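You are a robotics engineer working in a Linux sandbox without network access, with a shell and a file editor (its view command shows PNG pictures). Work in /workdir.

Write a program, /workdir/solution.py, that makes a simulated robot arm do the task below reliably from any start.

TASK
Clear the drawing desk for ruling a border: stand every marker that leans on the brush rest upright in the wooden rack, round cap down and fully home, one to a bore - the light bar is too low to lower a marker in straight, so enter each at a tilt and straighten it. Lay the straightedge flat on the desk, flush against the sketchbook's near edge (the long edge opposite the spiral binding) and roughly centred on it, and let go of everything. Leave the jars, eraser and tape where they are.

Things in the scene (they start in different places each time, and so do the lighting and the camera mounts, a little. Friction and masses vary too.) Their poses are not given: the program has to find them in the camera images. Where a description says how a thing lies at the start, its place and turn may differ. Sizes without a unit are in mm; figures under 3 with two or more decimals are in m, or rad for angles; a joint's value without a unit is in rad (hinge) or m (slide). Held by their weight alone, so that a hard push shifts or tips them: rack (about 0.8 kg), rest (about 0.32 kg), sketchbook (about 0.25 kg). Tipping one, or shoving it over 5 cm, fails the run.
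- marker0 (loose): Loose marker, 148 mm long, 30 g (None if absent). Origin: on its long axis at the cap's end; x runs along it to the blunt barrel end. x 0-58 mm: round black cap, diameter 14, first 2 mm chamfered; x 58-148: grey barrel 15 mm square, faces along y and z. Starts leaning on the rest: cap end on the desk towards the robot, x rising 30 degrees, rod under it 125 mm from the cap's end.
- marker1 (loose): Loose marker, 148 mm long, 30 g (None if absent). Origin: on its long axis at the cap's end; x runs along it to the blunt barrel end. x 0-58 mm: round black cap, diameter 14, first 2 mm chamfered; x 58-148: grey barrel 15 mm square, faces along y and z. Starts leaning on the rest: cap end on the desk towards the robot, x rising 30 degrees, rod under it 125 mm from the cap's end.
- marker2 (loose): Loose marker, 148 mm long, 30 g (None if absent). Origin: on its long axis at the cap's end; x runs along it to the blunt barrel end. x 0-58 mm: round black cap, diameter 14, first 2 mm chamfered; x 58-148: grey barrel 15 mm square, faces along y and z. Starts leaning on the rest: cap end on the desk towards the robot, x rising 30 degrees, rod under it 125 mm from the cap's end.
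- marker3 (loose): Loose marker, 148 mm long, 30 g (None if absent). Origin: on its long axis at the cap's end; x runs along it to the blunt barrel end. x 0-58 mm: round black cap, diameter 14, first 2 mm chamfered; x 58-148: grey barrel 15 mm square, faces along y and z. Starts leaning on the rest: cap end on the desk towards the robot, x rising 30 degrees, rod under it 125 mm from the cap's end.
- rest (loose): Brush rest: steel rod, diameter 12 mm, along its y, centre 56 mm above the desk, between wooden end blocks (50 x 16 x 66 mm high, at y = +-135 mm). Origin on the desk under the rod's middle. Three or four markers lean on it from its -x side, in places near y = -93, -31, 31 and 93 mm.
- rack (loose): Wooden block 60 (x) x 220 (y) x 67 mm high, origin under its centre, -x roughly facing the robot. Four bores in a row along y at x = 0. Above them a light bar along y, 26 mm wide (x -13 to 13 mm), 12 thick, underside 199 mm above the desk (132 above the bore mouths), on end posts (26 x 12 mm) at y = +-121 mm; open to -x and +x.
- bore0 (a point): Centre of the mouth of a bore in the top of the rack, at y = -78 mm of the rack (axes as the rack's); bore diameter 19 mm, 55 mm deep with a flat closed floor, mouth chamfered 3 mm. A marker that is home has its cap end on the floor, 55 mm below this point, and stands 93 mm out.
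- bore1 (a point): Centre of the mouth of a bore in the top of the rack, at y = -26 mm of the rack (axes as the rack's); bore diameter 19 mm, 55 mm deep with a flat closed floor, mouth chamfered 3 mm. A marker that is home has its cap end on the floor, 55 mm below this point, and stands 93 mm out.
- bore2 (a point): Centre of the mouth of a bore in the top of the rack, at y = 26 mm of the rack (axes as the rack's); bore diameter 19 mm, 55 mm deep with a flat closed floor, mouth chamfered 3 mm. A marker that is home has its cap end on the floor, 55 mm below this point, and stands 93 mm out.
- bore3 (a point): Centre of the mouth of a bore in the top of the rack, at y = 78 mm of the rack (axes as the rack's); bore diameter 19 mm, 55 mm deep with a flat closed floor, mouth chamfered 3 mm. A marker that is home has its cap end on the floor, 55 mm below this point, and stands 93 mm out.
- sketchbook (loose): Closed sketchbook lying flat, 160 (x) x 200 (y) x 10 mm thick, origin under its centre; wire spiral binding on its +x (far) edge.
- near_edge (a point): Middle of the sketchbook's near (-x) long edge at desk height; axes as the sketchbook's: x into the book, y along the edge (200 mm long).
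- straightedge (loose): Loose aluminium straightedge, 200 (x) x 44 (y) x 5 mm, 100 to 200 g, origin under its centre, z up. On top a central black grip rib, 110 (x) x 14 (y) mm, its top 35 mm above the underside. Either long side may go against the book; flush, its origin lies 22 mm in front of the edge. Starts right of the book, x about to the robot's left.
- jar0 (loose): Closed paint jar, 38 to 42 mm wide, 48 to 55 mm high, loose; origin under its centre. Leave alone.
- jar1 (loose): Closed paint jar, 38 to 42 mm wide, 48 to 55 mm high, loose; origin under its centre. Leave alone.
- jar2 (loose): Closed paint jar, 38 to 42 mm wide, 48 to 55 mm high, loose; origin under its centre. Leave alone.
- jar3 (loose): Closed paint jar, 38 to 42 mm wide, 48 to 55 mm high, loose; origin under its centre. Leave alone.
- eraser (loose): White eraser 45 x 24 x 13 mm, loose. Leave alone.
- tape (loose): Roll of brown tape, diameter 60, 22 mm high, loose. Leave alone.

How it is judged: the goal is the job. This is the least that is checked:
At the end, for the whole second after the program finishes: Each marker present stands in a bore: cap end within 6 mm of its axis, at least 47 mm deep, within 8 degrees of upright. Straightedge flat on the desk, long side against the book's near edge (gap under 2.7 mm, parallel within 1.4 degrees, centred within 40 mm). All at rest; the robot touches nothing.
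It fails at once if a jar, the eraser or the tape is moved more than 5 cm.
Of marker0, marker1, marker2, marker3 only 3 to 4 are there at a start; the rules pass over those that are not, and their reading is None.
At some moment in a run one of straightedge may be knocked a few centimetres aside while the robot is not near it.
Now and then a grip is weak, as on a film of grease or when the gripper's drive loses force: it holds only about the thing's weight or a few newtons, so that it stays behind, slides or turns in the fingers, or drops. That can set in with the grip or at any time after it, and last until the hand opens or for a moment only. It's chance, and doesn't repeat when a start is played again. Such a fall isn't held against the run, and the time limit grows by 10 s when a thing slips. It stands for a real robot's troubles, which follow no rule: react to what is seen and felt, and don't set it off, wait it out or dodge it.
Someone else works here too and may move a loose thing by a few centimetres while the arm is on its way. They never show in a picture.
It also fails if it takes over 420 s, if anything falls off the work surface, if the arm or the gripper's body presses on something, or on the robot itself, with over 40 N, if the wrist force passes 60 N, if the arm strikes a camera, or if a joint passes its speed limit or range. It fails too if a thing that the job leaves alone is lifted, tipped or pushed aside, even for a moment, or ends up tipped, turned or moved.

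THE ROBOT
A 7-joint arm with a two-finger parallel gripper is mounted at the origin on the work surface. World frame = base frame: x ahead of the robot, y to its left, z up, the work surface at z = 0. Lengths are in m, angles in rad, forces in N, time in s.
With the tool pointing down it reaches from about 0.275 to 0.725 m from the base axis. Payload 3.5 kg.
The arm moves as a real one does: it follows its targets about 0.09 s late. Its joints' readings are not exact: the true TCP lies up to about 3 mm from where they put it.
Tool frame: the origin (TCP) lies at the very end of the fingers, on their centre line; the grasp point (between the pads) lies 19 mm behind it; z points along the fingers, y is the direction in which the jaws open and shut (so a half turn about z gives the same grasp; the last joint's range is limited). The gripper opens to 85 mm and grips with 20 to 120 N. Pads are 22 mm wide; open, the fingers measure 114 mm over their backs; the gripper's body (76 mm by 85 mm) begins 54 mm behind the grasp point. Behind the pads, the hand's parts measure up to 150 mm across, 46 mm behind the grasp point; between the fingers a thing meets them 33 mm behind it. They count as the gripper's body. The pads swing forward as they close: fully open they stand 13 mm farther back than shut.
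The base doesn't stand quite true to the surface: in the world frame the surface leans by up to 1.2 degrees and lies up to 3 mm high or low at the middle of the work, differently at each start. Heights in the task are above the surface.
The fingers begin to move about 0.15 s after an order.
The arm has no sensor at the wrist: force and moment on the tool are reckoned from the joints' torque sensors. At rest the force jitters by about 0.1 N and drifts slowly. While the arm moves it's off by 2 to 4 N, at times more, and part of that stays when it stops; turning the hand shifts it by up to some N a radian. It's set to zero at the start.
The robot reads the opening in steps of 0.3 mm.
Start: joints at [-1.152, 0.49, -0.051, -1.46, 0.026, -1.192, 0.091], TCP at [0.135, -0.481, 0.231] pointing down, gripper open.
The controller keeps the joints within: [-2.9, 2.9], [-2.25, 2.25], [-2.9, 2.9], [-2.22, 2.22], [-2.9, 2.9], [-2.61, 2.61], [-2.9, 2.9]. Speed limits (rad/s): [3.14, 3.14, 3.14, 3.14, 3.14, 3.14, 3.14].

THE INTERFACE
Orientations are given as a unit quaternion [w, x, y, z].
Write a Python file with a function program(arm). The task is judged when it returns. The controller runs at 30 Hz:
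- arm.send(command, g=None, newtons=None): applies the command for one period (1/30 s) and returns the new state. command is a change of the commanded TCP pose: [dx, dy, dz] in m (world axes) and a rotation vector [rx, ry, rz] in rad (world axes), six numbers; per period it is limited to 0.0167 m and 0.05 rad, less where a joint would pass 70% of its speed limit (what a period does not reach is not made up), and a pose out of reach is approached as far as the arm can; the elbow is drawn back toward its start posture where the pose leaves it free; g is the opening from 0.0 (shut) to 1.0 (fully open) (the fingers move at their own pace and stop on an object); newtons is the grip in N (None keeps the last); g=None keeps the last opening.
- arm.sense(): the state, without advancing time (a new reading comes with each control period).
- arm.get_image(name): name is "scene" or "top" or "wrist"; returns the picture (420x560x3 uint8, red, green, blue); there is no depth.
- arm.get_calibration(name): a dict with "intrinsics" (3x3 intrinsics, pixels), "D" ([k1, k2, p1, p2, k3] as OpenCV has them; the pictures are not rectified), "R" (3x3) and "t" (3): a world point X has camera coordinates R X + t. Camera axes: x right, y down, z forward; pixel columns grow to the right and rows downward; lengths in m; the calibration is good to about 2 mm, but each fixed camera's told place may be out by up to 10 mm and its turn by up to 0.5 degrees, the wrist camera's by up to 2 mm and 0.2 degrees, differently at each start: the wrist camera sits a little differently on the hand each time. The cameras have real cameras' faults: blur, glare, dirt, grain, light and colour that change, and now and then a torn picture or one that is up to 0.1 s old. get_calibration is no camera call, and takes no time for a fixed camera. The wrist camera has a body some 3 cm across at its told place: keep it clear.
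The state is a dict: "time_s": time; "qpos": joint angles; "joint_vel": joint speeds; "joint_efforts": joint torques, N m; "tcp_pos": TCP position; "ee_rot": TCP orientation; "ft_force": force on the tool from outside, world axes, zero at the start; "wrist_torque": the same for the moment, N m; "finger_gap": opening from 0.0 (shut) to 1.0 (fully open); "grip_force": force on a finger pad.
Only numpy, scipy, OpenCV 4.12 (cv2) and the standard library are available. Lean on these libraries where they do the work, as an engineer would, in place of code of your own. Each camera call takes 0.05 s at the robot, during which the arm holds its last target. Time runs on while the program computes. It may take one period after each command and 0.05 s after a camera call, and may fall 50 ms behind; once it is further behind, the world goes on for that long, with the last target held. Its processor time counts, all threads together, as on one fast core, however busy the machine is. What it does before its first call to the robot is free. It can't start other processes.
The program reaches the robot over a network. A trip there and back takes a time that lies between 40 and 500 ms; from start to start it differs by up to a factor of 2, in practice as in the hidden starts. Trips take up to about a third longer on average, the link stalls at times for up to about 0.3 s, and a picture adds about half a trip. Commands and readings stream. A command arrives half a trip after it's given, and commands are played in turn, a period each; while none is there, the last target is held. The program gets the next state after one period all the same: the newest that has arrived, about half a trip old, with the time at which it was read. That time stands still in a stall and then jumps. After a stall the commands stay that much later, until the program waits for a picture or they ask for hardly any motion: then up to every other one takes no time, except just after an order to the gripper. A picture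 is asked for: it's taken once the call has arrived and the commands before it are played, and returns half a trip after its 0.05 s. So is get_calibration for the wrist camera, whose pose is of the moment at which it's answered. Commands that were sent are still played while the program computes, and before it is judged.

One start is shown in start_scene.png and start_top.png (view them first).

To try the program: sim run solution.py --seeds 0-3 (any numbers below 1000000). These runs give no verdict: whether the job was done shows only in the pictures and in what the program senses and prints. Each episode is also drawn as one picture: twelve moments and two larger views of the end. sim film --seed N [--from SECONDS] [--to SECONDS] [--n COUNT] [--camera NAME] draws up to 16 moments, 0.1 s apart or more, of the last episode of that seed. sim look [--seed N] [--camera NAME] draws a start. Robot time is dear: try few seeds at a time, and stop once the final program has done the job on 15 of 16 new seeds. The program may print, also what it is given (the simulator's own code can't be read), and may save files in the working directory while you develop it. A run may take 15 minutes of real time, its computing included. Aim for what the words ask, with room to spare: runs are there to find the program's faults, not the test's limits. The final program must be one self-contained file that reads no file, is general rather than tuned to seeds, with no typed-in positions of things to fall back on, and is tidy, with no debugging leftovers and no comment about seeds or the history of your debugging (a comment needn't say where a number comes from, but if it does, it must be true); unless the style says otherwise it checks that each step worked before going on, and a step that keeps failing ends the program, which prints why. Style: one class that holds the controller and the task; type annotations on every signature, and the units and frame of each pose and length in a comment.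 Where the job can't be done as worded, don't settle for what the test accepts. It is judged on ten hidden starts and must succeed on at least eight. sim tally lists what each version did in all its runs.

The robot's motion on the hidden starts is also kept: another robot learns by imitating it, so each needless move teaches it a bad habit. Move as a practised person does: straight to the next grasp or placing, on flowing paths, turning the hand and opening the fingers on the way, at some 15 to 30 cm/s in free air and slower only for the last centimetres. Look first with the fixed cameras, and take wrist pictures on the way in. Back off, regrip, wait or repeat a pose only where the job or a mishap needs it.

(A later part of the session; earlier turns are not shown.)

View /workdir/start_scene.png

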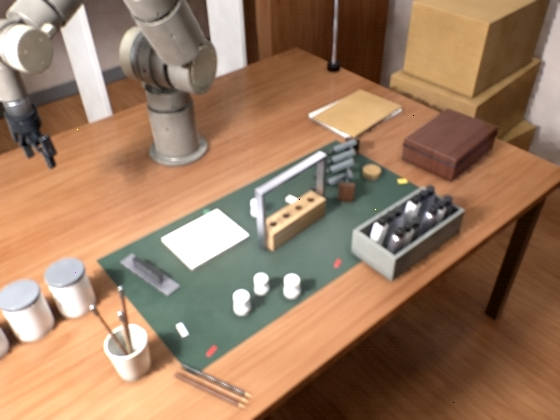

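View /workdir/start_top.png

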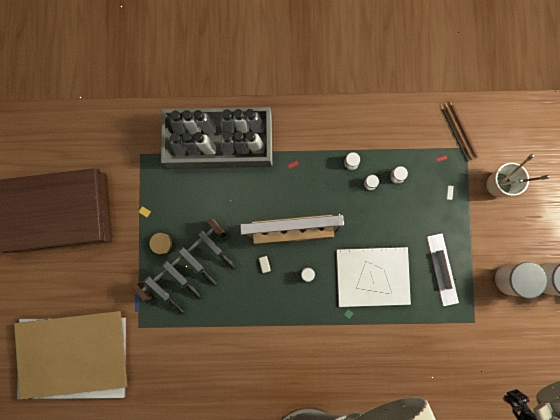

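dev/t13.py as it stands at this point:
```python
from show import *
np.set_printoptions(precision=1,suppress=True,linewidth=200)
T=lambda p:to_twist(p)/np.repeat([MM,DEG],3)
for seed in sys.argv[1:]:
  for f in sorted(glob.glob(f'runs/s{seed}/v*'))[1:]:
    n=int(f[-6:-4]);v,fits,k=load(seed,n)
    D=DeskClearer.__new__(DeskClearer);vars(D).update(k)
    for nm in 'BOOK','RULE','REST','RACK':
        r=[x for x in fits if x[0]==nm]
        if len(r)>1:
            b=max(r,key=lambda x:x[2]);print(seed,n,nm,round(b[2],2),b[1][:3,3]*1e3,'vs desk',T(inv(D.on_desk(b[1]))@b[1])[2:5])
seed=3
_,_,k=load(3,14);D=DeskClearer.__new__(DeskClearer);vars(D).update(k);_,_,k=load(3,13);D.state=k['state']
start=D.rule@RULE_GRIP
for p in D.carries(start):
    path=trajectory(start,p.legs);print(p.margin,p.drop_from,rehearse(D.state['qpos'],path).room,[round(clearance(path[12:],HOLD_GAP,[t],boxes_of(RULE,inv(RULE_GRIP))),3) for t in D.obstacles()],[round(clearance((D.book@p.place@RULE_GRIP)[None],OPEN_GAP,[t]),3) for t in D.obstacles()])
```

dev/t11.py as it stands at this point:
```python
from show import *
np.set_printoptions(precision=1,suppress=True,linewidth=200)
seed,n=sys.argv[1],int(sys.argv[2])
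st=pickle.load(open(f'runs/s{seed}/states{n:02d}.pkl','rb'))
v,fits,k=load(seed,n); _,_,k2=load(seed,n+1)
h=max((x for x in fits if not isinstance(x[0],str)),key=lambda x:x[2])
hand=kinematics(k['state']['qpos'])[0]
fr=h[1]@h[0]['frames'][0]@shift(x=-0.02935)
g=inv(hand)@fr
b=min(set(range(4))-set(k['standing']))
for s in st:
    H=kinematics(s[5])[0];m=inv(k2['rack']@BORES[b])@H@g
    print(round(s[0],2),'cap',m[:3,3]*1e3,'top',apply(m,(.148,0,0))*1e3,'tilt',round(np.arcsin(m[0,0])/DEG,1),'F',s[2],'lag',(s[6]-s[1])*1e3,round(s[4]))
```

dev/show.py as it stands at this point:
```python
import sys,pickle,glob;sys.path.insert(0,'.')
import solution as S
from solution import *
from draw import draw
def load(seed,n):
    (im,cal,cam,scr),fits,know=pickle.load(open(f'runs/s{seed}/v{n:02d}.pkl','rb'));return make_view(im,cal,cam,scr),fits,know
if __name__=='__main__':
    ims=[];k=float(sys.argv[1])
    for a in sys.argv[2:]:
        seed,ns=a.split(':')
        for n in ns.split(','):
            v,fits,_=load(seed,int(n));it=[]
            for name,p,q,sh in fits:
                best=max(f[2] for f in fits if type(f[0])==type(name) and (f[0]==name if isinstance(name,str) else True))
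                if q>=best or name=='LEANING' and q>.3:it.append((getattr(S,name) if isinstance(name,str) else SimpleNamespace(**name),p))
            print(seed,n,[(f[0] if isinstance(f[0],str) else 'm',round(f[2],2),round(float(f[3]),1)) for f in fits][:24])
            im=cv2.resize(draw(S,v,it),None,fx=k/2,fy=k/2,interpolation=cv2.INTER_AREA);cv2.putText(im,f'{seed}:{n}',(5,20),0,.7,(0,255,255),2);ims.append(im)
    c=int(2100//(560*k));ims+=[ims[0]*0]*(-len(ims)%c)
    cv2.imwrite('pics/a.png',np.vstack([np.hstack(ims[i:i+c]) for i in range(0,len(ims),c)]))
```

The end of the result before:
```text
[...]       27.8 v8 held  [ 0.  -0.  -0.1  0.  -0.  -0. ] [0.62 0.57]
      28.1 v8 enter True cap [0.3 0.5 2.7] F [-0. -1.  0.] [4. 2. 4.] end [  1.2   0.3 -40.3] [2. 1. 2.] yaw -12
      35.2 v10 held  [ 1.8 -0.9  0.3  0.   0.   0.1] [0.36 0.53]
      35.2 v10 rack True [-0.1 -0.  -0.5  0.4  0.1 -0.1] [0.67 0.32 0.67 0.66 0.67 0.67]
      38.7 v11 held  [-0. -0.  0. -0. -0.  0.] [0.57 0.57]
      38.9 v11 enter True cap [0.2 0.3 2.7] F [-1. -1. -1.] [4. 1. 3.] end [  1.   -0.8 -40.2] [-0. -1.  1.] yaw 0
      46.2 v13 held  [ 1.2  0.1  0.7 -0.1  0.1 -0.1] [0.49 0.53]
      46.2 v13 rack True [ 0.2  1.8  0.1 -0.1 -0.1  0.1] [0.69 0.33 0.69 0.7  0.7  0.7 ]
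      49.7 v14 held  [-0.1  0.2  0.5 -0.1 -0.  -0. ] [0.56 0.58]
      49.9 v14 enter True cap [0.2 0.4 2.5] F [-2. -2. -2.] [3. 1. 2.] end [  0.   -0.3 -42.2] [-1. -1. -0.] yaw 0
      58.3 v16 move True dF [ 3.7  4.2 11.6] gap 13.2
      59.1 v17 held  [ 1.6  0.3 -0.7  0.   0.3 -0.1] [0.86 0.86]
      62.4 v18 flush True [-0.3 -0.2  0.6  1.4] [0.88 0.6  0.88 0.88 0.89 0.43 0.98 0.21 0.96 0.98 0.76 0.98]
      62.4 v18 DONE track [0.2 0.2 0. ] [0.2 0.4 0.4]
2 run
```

```bash
cd /workdir && export OMP_NUM_THREADS=1 OPENBLAS_NUM_THREADS=1; awk '/^seed 0:/{b=""} {b=b"\n"$0} /^1 run/{x=b} END{print x}' dev/all.log | grep -E "leaning|grasp"; python3 dev/t13.py 0 | head -30; python3 dev/t11.py 6 7 | sed -n '38,60p';  python3 dev/show.py 1.25 0:2,3,4,6,7,12 6:6,7,8; python3 - <<'E'
import pickle,numpy as np
np.set_printoptions(precision=1,suppress=True)
st=pickle.load(open('runs/s0/states17.pkl','rb'))
for s in st[-75:]:print(round(s[0],2),s[1]*1e3,s[6]*1e3,s[2],round(s[3]*85,1),round(s[4]))
E
```

View /workdir/pics/a.png

```text
       8.7 v3 leaning [-0.   0.   0.1  0.1  0.   0.2] [0.56 0.22 0.56]
      10.2 v3 grasp True gap 14.4 N 26 pitch 0 w 3 n 3
      19.6 v6 leaning [ 0.3  0.5 -0.2 -0.1 -0.  -0.1] [0.5  0.17 0.5 ]
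      21.1 v6 grasp True gap 14.4 N 27 pitch 0 w 2 n 3
      34.7 v8 grasp True gap 14.4 N 38 pitch -30 w 1 n 3
      45.1 v11 leaning [-3.2 -6.7  1.9 -0.4  0.  -0.7] [ 0.47  0.18 -0.02]
      46.8 v11 grasp True gap 14.4 N 27 pitch 0 w 1 n 3
      60.4 v13 grasp True gap 14.4 N 30 pitch -30 w 0 n 3
      73.6 v17 grasp True gap 13.2 N 25 pitch 1 w 0 n 3
0 2 REST 0.4 [501.5 356.1  -1.9] vs desk [-1.9 -0.1 -0.2]
0 4 RACK 0.75 [673.2 112.1   6.3] vs desk [ 7.1  0.1 -0.1]
0 7 RACK 0.55 [674.9 112.4   8.1] vs desk [ 7.6  0.7 -0.1]
0 9 RACK 0.6 [674.4 112.6   6.8] vs desk [5.4 0.7 0.2]
0 12 RACK 0.54 [675.  113.    7.6] vs desk [ 5.8  0.8 -0.2]
0 14 RACK 0.53 [675.8 113.5   7.9] vs desk [ 5.5  0.9 -0.3]
0 17 RULE 0.82 [ 509.9 -433.7    2.7] vs desk [ 0.4  0.8 -0.5]
1.31343113606421 0.034 0.5165719829538602 [0.131, 0.068, 0.059, 0.044, 0.032, 0.51, 0.228, 0.168] [0.159, 0.132, 0.098, 0.101, 0.081, 0.576, 0.294, 0.203]
3.7285632405303515 0.088 0.5156869053229833 [0.13, 0.072, 0.063, 0.058, 0.077, 0.514, 0.232, 0.167] [0.159, 0.132, 0.098, 0.101, 0.081, 0.576, 0.294, 0.203]
1.31343113606421 0.034 0.5156869053229833 [0.131, 0.068, 0.045, 0.046, 0.032, 0.51, 0.228, 0.168] [0.126, 0.104, 0.098, 0.101, 0.081, 0.527, 0.248, 0.164]
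3.62558834720064 0.088 0.5157349512755733 [0.13, 0.072, 0.058, 0.059, 0.077, 0.514, 0.232, 0.167] [0.126, 0.104, 0.098, 0.101, 0.081, 0.527, 0.248, 0.164]
29.48 cap [ 2.7 -2.6 20.9] top [-41.7   2.9 161.9] tilt -17.4 F [-1.5 -1.1 -1.4] lag [  2.3   0.8 -19.9] 26
29.51 cap [ 3.1 -2.4 20.3] top [-41.5   3.  161.3] tilt -17.5 F [-1.  -1.  -0.8] lag [  2.4   0.7 -21.2] 26
29.54 cap [ 3.3 -2.3 19.6] top [-41.3   3.1 160.6] tilt -17.6 F [-0.9 -0.6 -1. ] lag [  2.7   0.6 -22.3] 26
29.57 cap [ 3.5 -2.1 18.8] top [-41.2   3.2 159.7] tilt -17.6 F [ 0.5 -0.  -1.5] lag [  3.    0.5 -23.2] 26
29.61 cap [ 3.7 -1.9 17.6] top [-41.    3.3 158.6] tilt -17.6 F [ 0.3 -0.4 -1.4] lag [  3.5   0.3 -23.7] 26
29.63 cap [ 3.8 -1.8 16.7] top [-40.9   3.4 157.7] tilt -17.6 F [ 0.  -0.3 -1.4] lag [  4.    0.3 -24.2] 26
29.66 cap [ 3.8 -1.7 15.6] top [-40.8   3.5 156.6] tilt -17.5 F [-0.9 -0.9 -0.8] lag [  4.6   0.2 -24.4] 26
29.69 cap [ 3.9 -1.6 14.1] top [-40.6   3.6 155.1] tilt -17.5 F [-0.6 -2.6 -0.3] lag [  5.2   0.2 -24.1] 26
29.73 cap [ 3.9 -1.5 12.5] top [-40.5   3.6 153.6] tilt -17.4 F [-0.5 -1.9 -0.6] lag [  5.9   0.2 -23.6] 26
29.78 cap [ 3.9 -1.6  9.5] top [-40.1   3.6 150.7] tilt -17.3 F [-1.5 -0.5  0.8] lag [  6.5   0.3 -21.6] 26
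29.82 cap [ 3.9 -1.6  7.7] top [-39.8   3.6 148.9] tilt -17.2 F [-1.4 -1.3 -0.2] lag [  7.    0.4 -20.7] 26
29.83 cap [ 4.1 -1.7  6.9] top [-39.6   3.6 148.2] tilt -17.2 F [-3.4 -0.2  1.5] lag [  7.6   0.4 -20.9] 26
29.87 cap [ 4.7 -2.   6.6] top [-39.1   3.3 147.9] tilt -17.2 F [-5.4  0.6 11.9] lag [  7.7   0.8 -21.4] 27
29.9 cap [ 5.4 -2.3  6.4] top [-38.6   3.1 147.6] tilt -17.3 F [-7.2  1.4 15.1] lag [  7.8   1.1 -22. ] 27
29.93 cap [ 6.3 -2.7  6.1] top [-37.9   2.8 147.2] tilt -17.3 F [-7.9  1.6 19.2] lag [  7.    1.4 -21.7] 27
29.97 cap [ 7.  -3.1  5.7] top [-37.2   2.4 146.8] tilt -17.4 F [-8.2  2.3 23.1] lag [  6.3   1.8 -21.3] 27
30.02 cap [ 8.  -3.3  4.6] top [-35.7   2.2 145.9] tilt -17.2 F [-5.8  1.4 29.5] lag [  5.    1.9 -20.1] 27
30.05 cap [ 8.6 -3.4  3.4] top [-34.6   2.3 144.9] tilt -17.0 F [-5.   0.4 32. ] lag [  4.    1.8 -18.8] 27
30.08 cap [ 8.9 -3.4  1.8] top [-33.4   2.2 143.5] tilt -16.6 F [-4.7  0.2 33.3] lag [  3.    1.8 -17. ] 27
30.08 cap [ 8.9 -3.4  1.8] top [-33.4   2.2 143.5] tilt -16.6 F [-4.7  0.2 33.3] lag [  2.6   1.8 -16.5] 27
30.12 cap [ 9.1 -3.4 -0. ] top [-32.1   2.2 142. ] tilt -16.2 F [-11.2   3.5  35.5] lag [  1.4   1.7 -13.9] 28
30.15 cap [ 8.9 -3.4 -1.8] top [-31.    2.2 140.6] tilt -15.7 F [-13.    2.7  35.8] lag [  0.2   1.6 -11. ] 28
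30.22 cap [ 8.7 -3.3 -4.8] top [-28.4   2.1 138.3] tilt -14.5 F [-12.6   3.7  32.8] lag [-1.9  1.4 -6.5] 29
0 2 [('REST', 0.4, 1.0), ('REST', 0.29, 1.0), ('REST', 0.36, 1.0), ('REST', 0.37, 1.0), ('REST', 0.37, 1.0), ('REST', 0.22, 1.0), ('LEANING', 0.61, 1.0), ('LEANING', 0.57, 1.0), ('LEANING', -0.02, 1.0), ('LEANING', 0.45, 1.0)]
0 3 [('LEANING', 0.56, 1.0), ('LEANING', 0.22, 1.0), ('LEANING', 0.56, 1.0)]
0 4 [('m', 0.32, 0.6), ('m', 0.38, 0.7), ('m', 0.48, 0.7), ('m', 0.56, 0.6), ('m', 0.06, 1.0), ('m', 0.01, 1.0), ('m', 0.42, 0.6), ('RACK', 0.58, 0.5), ('RACK', 0.41, 0.5), ('RACK', 0.59, 0.5), ('RACK', 0.56, 0.5), ('RACK', 0.75, 0.5), ('RACK', 0.47, 0.5)]
0 6 [('LEANING', 0.5, 1.0), ('LEANING', 0.17, 1.0), ('LEANING', 0.5, 1.0)]
0 7 [('m', 0.19, 0.6), ('m', 0.49, 0.7), ('m', 0.64, 0.6), ('m', 0.5, 0.6), ('m', 0.52, 0.6), ('m', 0.34, 0.7), ('RACK', 0.44, 0.7), ('RACK', 0.27, 0.6), ('RACK', 0.44, 0.7), ('RACK', 0.55, 0.7), ('RACK', 0.52, 0.7), ('RACK', 0.55, 0.7)]
0 12 [('m', 0.31, 0.6), ('m', 0.47, 0.7), ('m', 0.58, 0.6), ('m', 0.58, 0.7), ('m', 0.45, 0.7), ('m', 0.48, 0.6), ('RACK', 0.51, 0.6), ('RACK', 0.51, 0.6), ('RACK', 0.31, 0.6), ('RACK', 0.53, 0.6), ('RACK', 0.54, 0.6), ('RACK', 0.52, 0.6)]
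6 6 [('LEANING', 0.57, 1.0), ('LEANING', 0.12, 1.0), ('LEANING', 0.57, 1.0)]
6 7 [('m', 0.39, 0.6), ('m', 0.39, 0.6), ('m', 0.07, 1.0), ('m', 0.42, 0.6), ('m', 0.43, 0.7), ('m', 0.1, 1.0), ('RACK', 0.7, 0.5), ('RACK', 0.57, 0.4), ('RACK', 0.7, 0.5), ('RACK', 0.71, 0.5), ('RACK', 0.71, 0.5), ('RACK', 0.7, 0.5)]
6 8 [('m', 0.2, 0.6), ('m', 0.38, 0.7), ('m', 0.55, 0.7), ('m', 0.4, 0.7), ('m', 0.37, 0.8), ('m', 0.31, 0.7), ('RACK', 0.7, 0.5), ('RACK', 0.59, 0.6), ('RACK', 0.69, 0.5), ('RACK', 0.7, 0.5), ('RACK', 0.69, 0.5), ('RACK', 0.7, 0.5)]
72.28 [ 493.3 -439.9   87.2] [ 493.7 -439.6   86.8] [-5.9 -3.9 -0.8] 31.9 0
72.28 [ 493.3 -439.9   87.1] [ 494.1 -439.4   86.2] [-6.  -4.1 -0.7] 31.9 0
72.32 [ 493.3 -439.8   87. ] [ 495.1 -439.    85.1] [-6.  -3.6 -0.7] 31.9 0
72.38 [ 493.5 -439.7   86.9] [ 496.5 -438.5   83.3] [-5.8 -3.9 -0.8] 31.9 0
72.42 [ 493.5 -439.7   86.9] [ 498.3 -437.7   80.7] [-5.8 -4.  -0.6] 31.9 0
72.45 [ 493.5 -439.7   86.8] [ 500.4 -436.9   77.5] [-5.5 -3.7 -0.4] 31.9 0
72.48 [ 493.4 -439.8   86.9] [ 502.6 -436.1   73.6] [-5.6 -4.2 -0.6] 31.9 0
72.52 [ 493.5 -439.8   86.9] [ 504.6 -435.3   69.4] [-5.5 -4.2 -0.6] 31.9 0
72.55 [ 493.5 -439.9   86.8] [ 506.4 -434.6   64.9] [-5.4 -4.3 -0.3] 31.9 0
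72.58 [ 493.6 -439.9   86.7] [ 507.8 -434.1   60.4] [-5.6 -4.5 -0.5] 31.9 0
72.62 [ 493.8 -439.9   86.3] [ 508.6 -433.8   56.1] [-6.4 -4.7  0.4] 31.9 0
72.65 [ 494.4 -439.7   85.5] [ 509.1 -433.6   51.9] [-7.  -4.3  1. ] 31.9 0
72.68 [ 495.6 -439.5   84.1] [ 509.3 -433.6   47.8] [-8.  -4.1  0.8] 31.9 0
72.69 [ 496.  -439.4   83.6] [ 509.4 -433.6   44. ] [-8.1 -4.4  0.9] 31.9 0
72.72 [ 497.4 -439.1   81.9] [ 509.4 -433.6   40.3] [-6.8 -4.5  1.5] 31.9 0
72.77 [ 500.7 -437.7   77.3] [ 509.5 -433.6   36.8] [-6.9 -4.3  0.7] 31.9 0
72.81 [ 503.6 -436.3   72.4] [ 509.5 -433.6   33.6] [-6.8 -3.9  0.8] 31.9 0
72.84 [ 505.7 -435.1   67.8] [ 509.6 -433.6   30.7] [-6.6 -4.1  1.1] 31.9 0
72.88 [ 507.8 -433.7   61.6] [ 509.6 -433.6   28.1] [-5.8 -2.7 -0.5] 31.9 0
72.92 [ 508.8 -432.8   56.5] [ 509.6 -433.6   25.8] [-5.8 -3.  -0.6] 31.9 0
72.95 [ 509.7 -432.4   51.9] [ 509.6 -433.6   23.9] [-5.8 -3.5 -0.8] 31.9 0
72.98 [ 510.5 -432.5   47.8] [ 509.7 -433.6   22.3] [-5.5 -3.5 -1.4] 31.9 0
73.02 [ 510.9 -432.9   44.3] [ 509.7 -433.6   21. ] [-5.6 -3.5 -1.2] 31.9 0
73.05 [ 511.1 -433.1   40.8] [ 509.7 -433.6   20.1] [-6.  -4.5  0.7] 31.9 0
73.07 [ 511.1 -433.1   39.1] [ 509.7 -433.6   19.4] [-6.4 -4.1  0.4] 31.9 0
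73.1 [ 510.9 -433.1   35.7] [ 509.7 -433.6   19. ] [-6.3 -3.5  0.2] 31.9 0
73.14 [ 510.6 -433.    31.8] [ 509.7 -433.6   18.8] [-6.4 -3.2 -0.4] 31.9 0
73.17 [ 510.3 -433.1   29. ] [ 509.7 -433.6   18.7] [-6.3 -3.6 -0.4] 31.9 0
73.21 [ 510.  -433.3   26.6] [ 509.7 -433.6   18.7] [-6.6 -4.2  1. ] 31.9 0
73.24 [ 509.8 -433.5   24.5] [ 509.7 -433.6   18.7] [-6.9 -3.6  0.6] 31.9 0
73.28 [ 509.6 -433.7   22.4] [ 509.7 -433.6   18.7] [-5.7 -3.9 -0.1] 31.9 0
73.32 [ 509.6 -433.7   21.1] [ 509.7 -433.6   18.7] [-7.2 -4.4 -0.6] 31.9 0
73.34 [ 509.7 -433.8   20.3] [ 509.7 -433.6   18.7] [-7.1 -4.7 -1.7] 31.9 0
73.38 [ 509.7 -433.8   19.6] [ 509.7 -433.6   18.7] [-6.9 -5.  -1.1] 31.9 0
73.41 [ 509.8 -433.8   19.1] [ 509.7 -433.6   18.7] [-7.1 -5.  -0.9] 31.9 0
73.44 [ 509.8 -433.9   18.8] [ 509.7 -433.6   18.7] [-7.2 -5.  -0.6] 31.9 0
73.47 [ 509.9 -433.9   18.8] [ 509.7 -433.6   18.7] [-7.1 -5.  -0.1] 31.9 0
73.51 [ 510.  -434.    18.8] [ 509.7 -433.6   18.7] [-7.  -4.6 -0.3] 31.6 0
73.54 [ 510.  -434.    18.9] [ 509.7 -433.6   18.7] [-7.  -5.1 -0.7] 27.4 0
73.58 [ 510.  -434.    18.9] [ 509.7 -433.6   18.7] [-7.1 -5.  -0.8] 21.3 0
73.62 [ 510.  -434.    18.8] [ 509.7 -433.6   18.7] [-7.1 -4.9 -0.6] 16.2 0
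73.64 [ 510.  -434.    18.9] [ 509.7 -433.6   18.7] [-6.5 -4.6  7.6] 13.2 25
73.68 [ 510.1 -434.1   19.1] [ 509.7 -433.6   18.7] [-6.2 -4.2 -1. ] 13.2 23
73.72 [ 510.1 -434.1   19. ] [ 509.7 -433.6   18.7] [-5.3 -4.8  3.9] 13.2 24
73.75 [ 510.1 -434.1   19. ] [ 509.7 -433.6   18.8] [-5.4 -3.9  1. ] 13.2 23
73.78 [ 510.1 -434.1   19. ] [ 509.7 -433.6   19.2] [-5.8 -4.1  1.9] 13.2 23
73.82 [ 510.1 -434.1   19. ] [ 509.7 -433.6   19.9] [-6.1 -4.5  2.1] 13.2 24
73.83 [ 510.1 -434.1   19. ] [ 509.7 -433.6   21.3] [-6.3 -3.4  2.5] 13.2 24
73.85 [ 510.1 -434.1   19. ] [ 509.7 -433.6   23.4] [-6.4 -3.4  1.8] 13.2 23
73.88 [ 510.1 -434.1   19. ] [ 509.7 -433.6   26.5] [-6.4 -3.5  2.4] 13.2 24
73.94 [ 510.  -434.    18.8] [ 509.7 -433.4   30.6] [-6.3 -3.9  0.2] 13.8 3
73.97 [ 509.9 -433.9   18.6] [ 509.8 -433.3   33.7] [-6.2 -4.5  0.1] 13.8 3
73.99 [ 509.8 -433.9   18.6] [ 509.8 -433.2   35.7] [-6.1 -4.6  0.3] 13.8 3
74.03 [ 509.7 -433.9   18.4] [ 509.8 -433.2   36.7] [-6.4 -4.8  0.1] 13.8 3
74.08 [ 509.7 -433.8   18.4] [ 509.8 -433.2   36.7] [-6.4 -4.9 -0.1] 13.8 3
74.11 [ 509.7 -433.8   18.4] [ 509.8 -433.2   36.7] [-6.3 -4.9 -0.2] 13.8 3
74.14 [ 509.5 -433.6   18.5] [ 509.8 -433.2   36.6] [-5.4 -4.8 -0.2] 13.8 3
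74.17 [ 508.9 -433.2   18.6] [ 509.8 -433.2   36.5] [-5.9 -4.7 -0.5] 13.8 3
74.2 [ 507.8 -432.5   19.5] [ 509.8 -433.2   36.1] [-6.7 -5.2 -2.1] 13.8 3
74.23 [ 506.9 -432.2   21.8] [ 509.8 -433.2   35.5] [-6.8 -3.6 -3.6] 13.8 3
74.28 [ 506.5 -432.6   27.5] [ 509.8 -433.2   34.7] [-6.5 -2.2 -1.4] 13.8 2
74.3 [ 506.7 -433.    29.7] [ 509.8 -433.3   33.5] [-6.4 -3.2 -1. ] 13.8 2
74.33 [ 507.4 -433.8   32.8] [ 509.8 -433.3   32.1] [-8.  -3.9 -0.3] 13.8 1
74.38 [ 509.3 -435.3   37.7] [ 509.8 -433.3   30.5] [-6.4 -4.6  0.7] 7.8 0
74.38 [ 509.3 -435.3   37.7] [ 509.7 -433.4   28.6] [-6.4 -4.6  0.7] 7.8 0
74.38 [ 509.3 -435.3   37.7] [ 509.7 -433.4   26.8] [-6.4 -4.6  0.7] 7.8 0
74.38 [ 509.3 -435.3   37.7] [ 509.7 -433.5   25. ] [-6.4 -4.6  0.7] 7.8 0
74.38 [ 509.3 -435.3   37.7] [ 509.7 -433.5   23.3] [-6.4 -4.6  0.7] 7.8 0
74.55 [ 510.2 -433.9   36.8] [ 509.7 -433.5   21.9] [-6.9 -3.3  1.4] 0.0 0
74.58 [ 510.2 -434.    36.4] [ 509.7 -433.6   20.7] [-6.9 -3.5  1.8] 0.0 0
74.62 [ 510.2 -434.    35.5] [ 509.7 -433.6   19.9] [-6.  -4.1  0.8] 0.0 0
74.65 [ 509.9 -433.8   34.5] [ 509.7 -433.6   19.3] [-6.1 -4.5 -0.2] 0.0 0
74.67 [ 509.9 -433.8   34.2] [ 509.7 -433.6   18.9] [-5.8 -2.6 12.4] 0.0 7
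74.7 [ 510.2 -434.    34.4] [ 509.7 -433.6   18.7] [-5.4 -4.9  1. ] 0.0 0
74.75 [ 510.5 -434.1   34.1] [ 509.7 -433.6   18.7] [-10.7   1.2  24. ] 0.0 12
```

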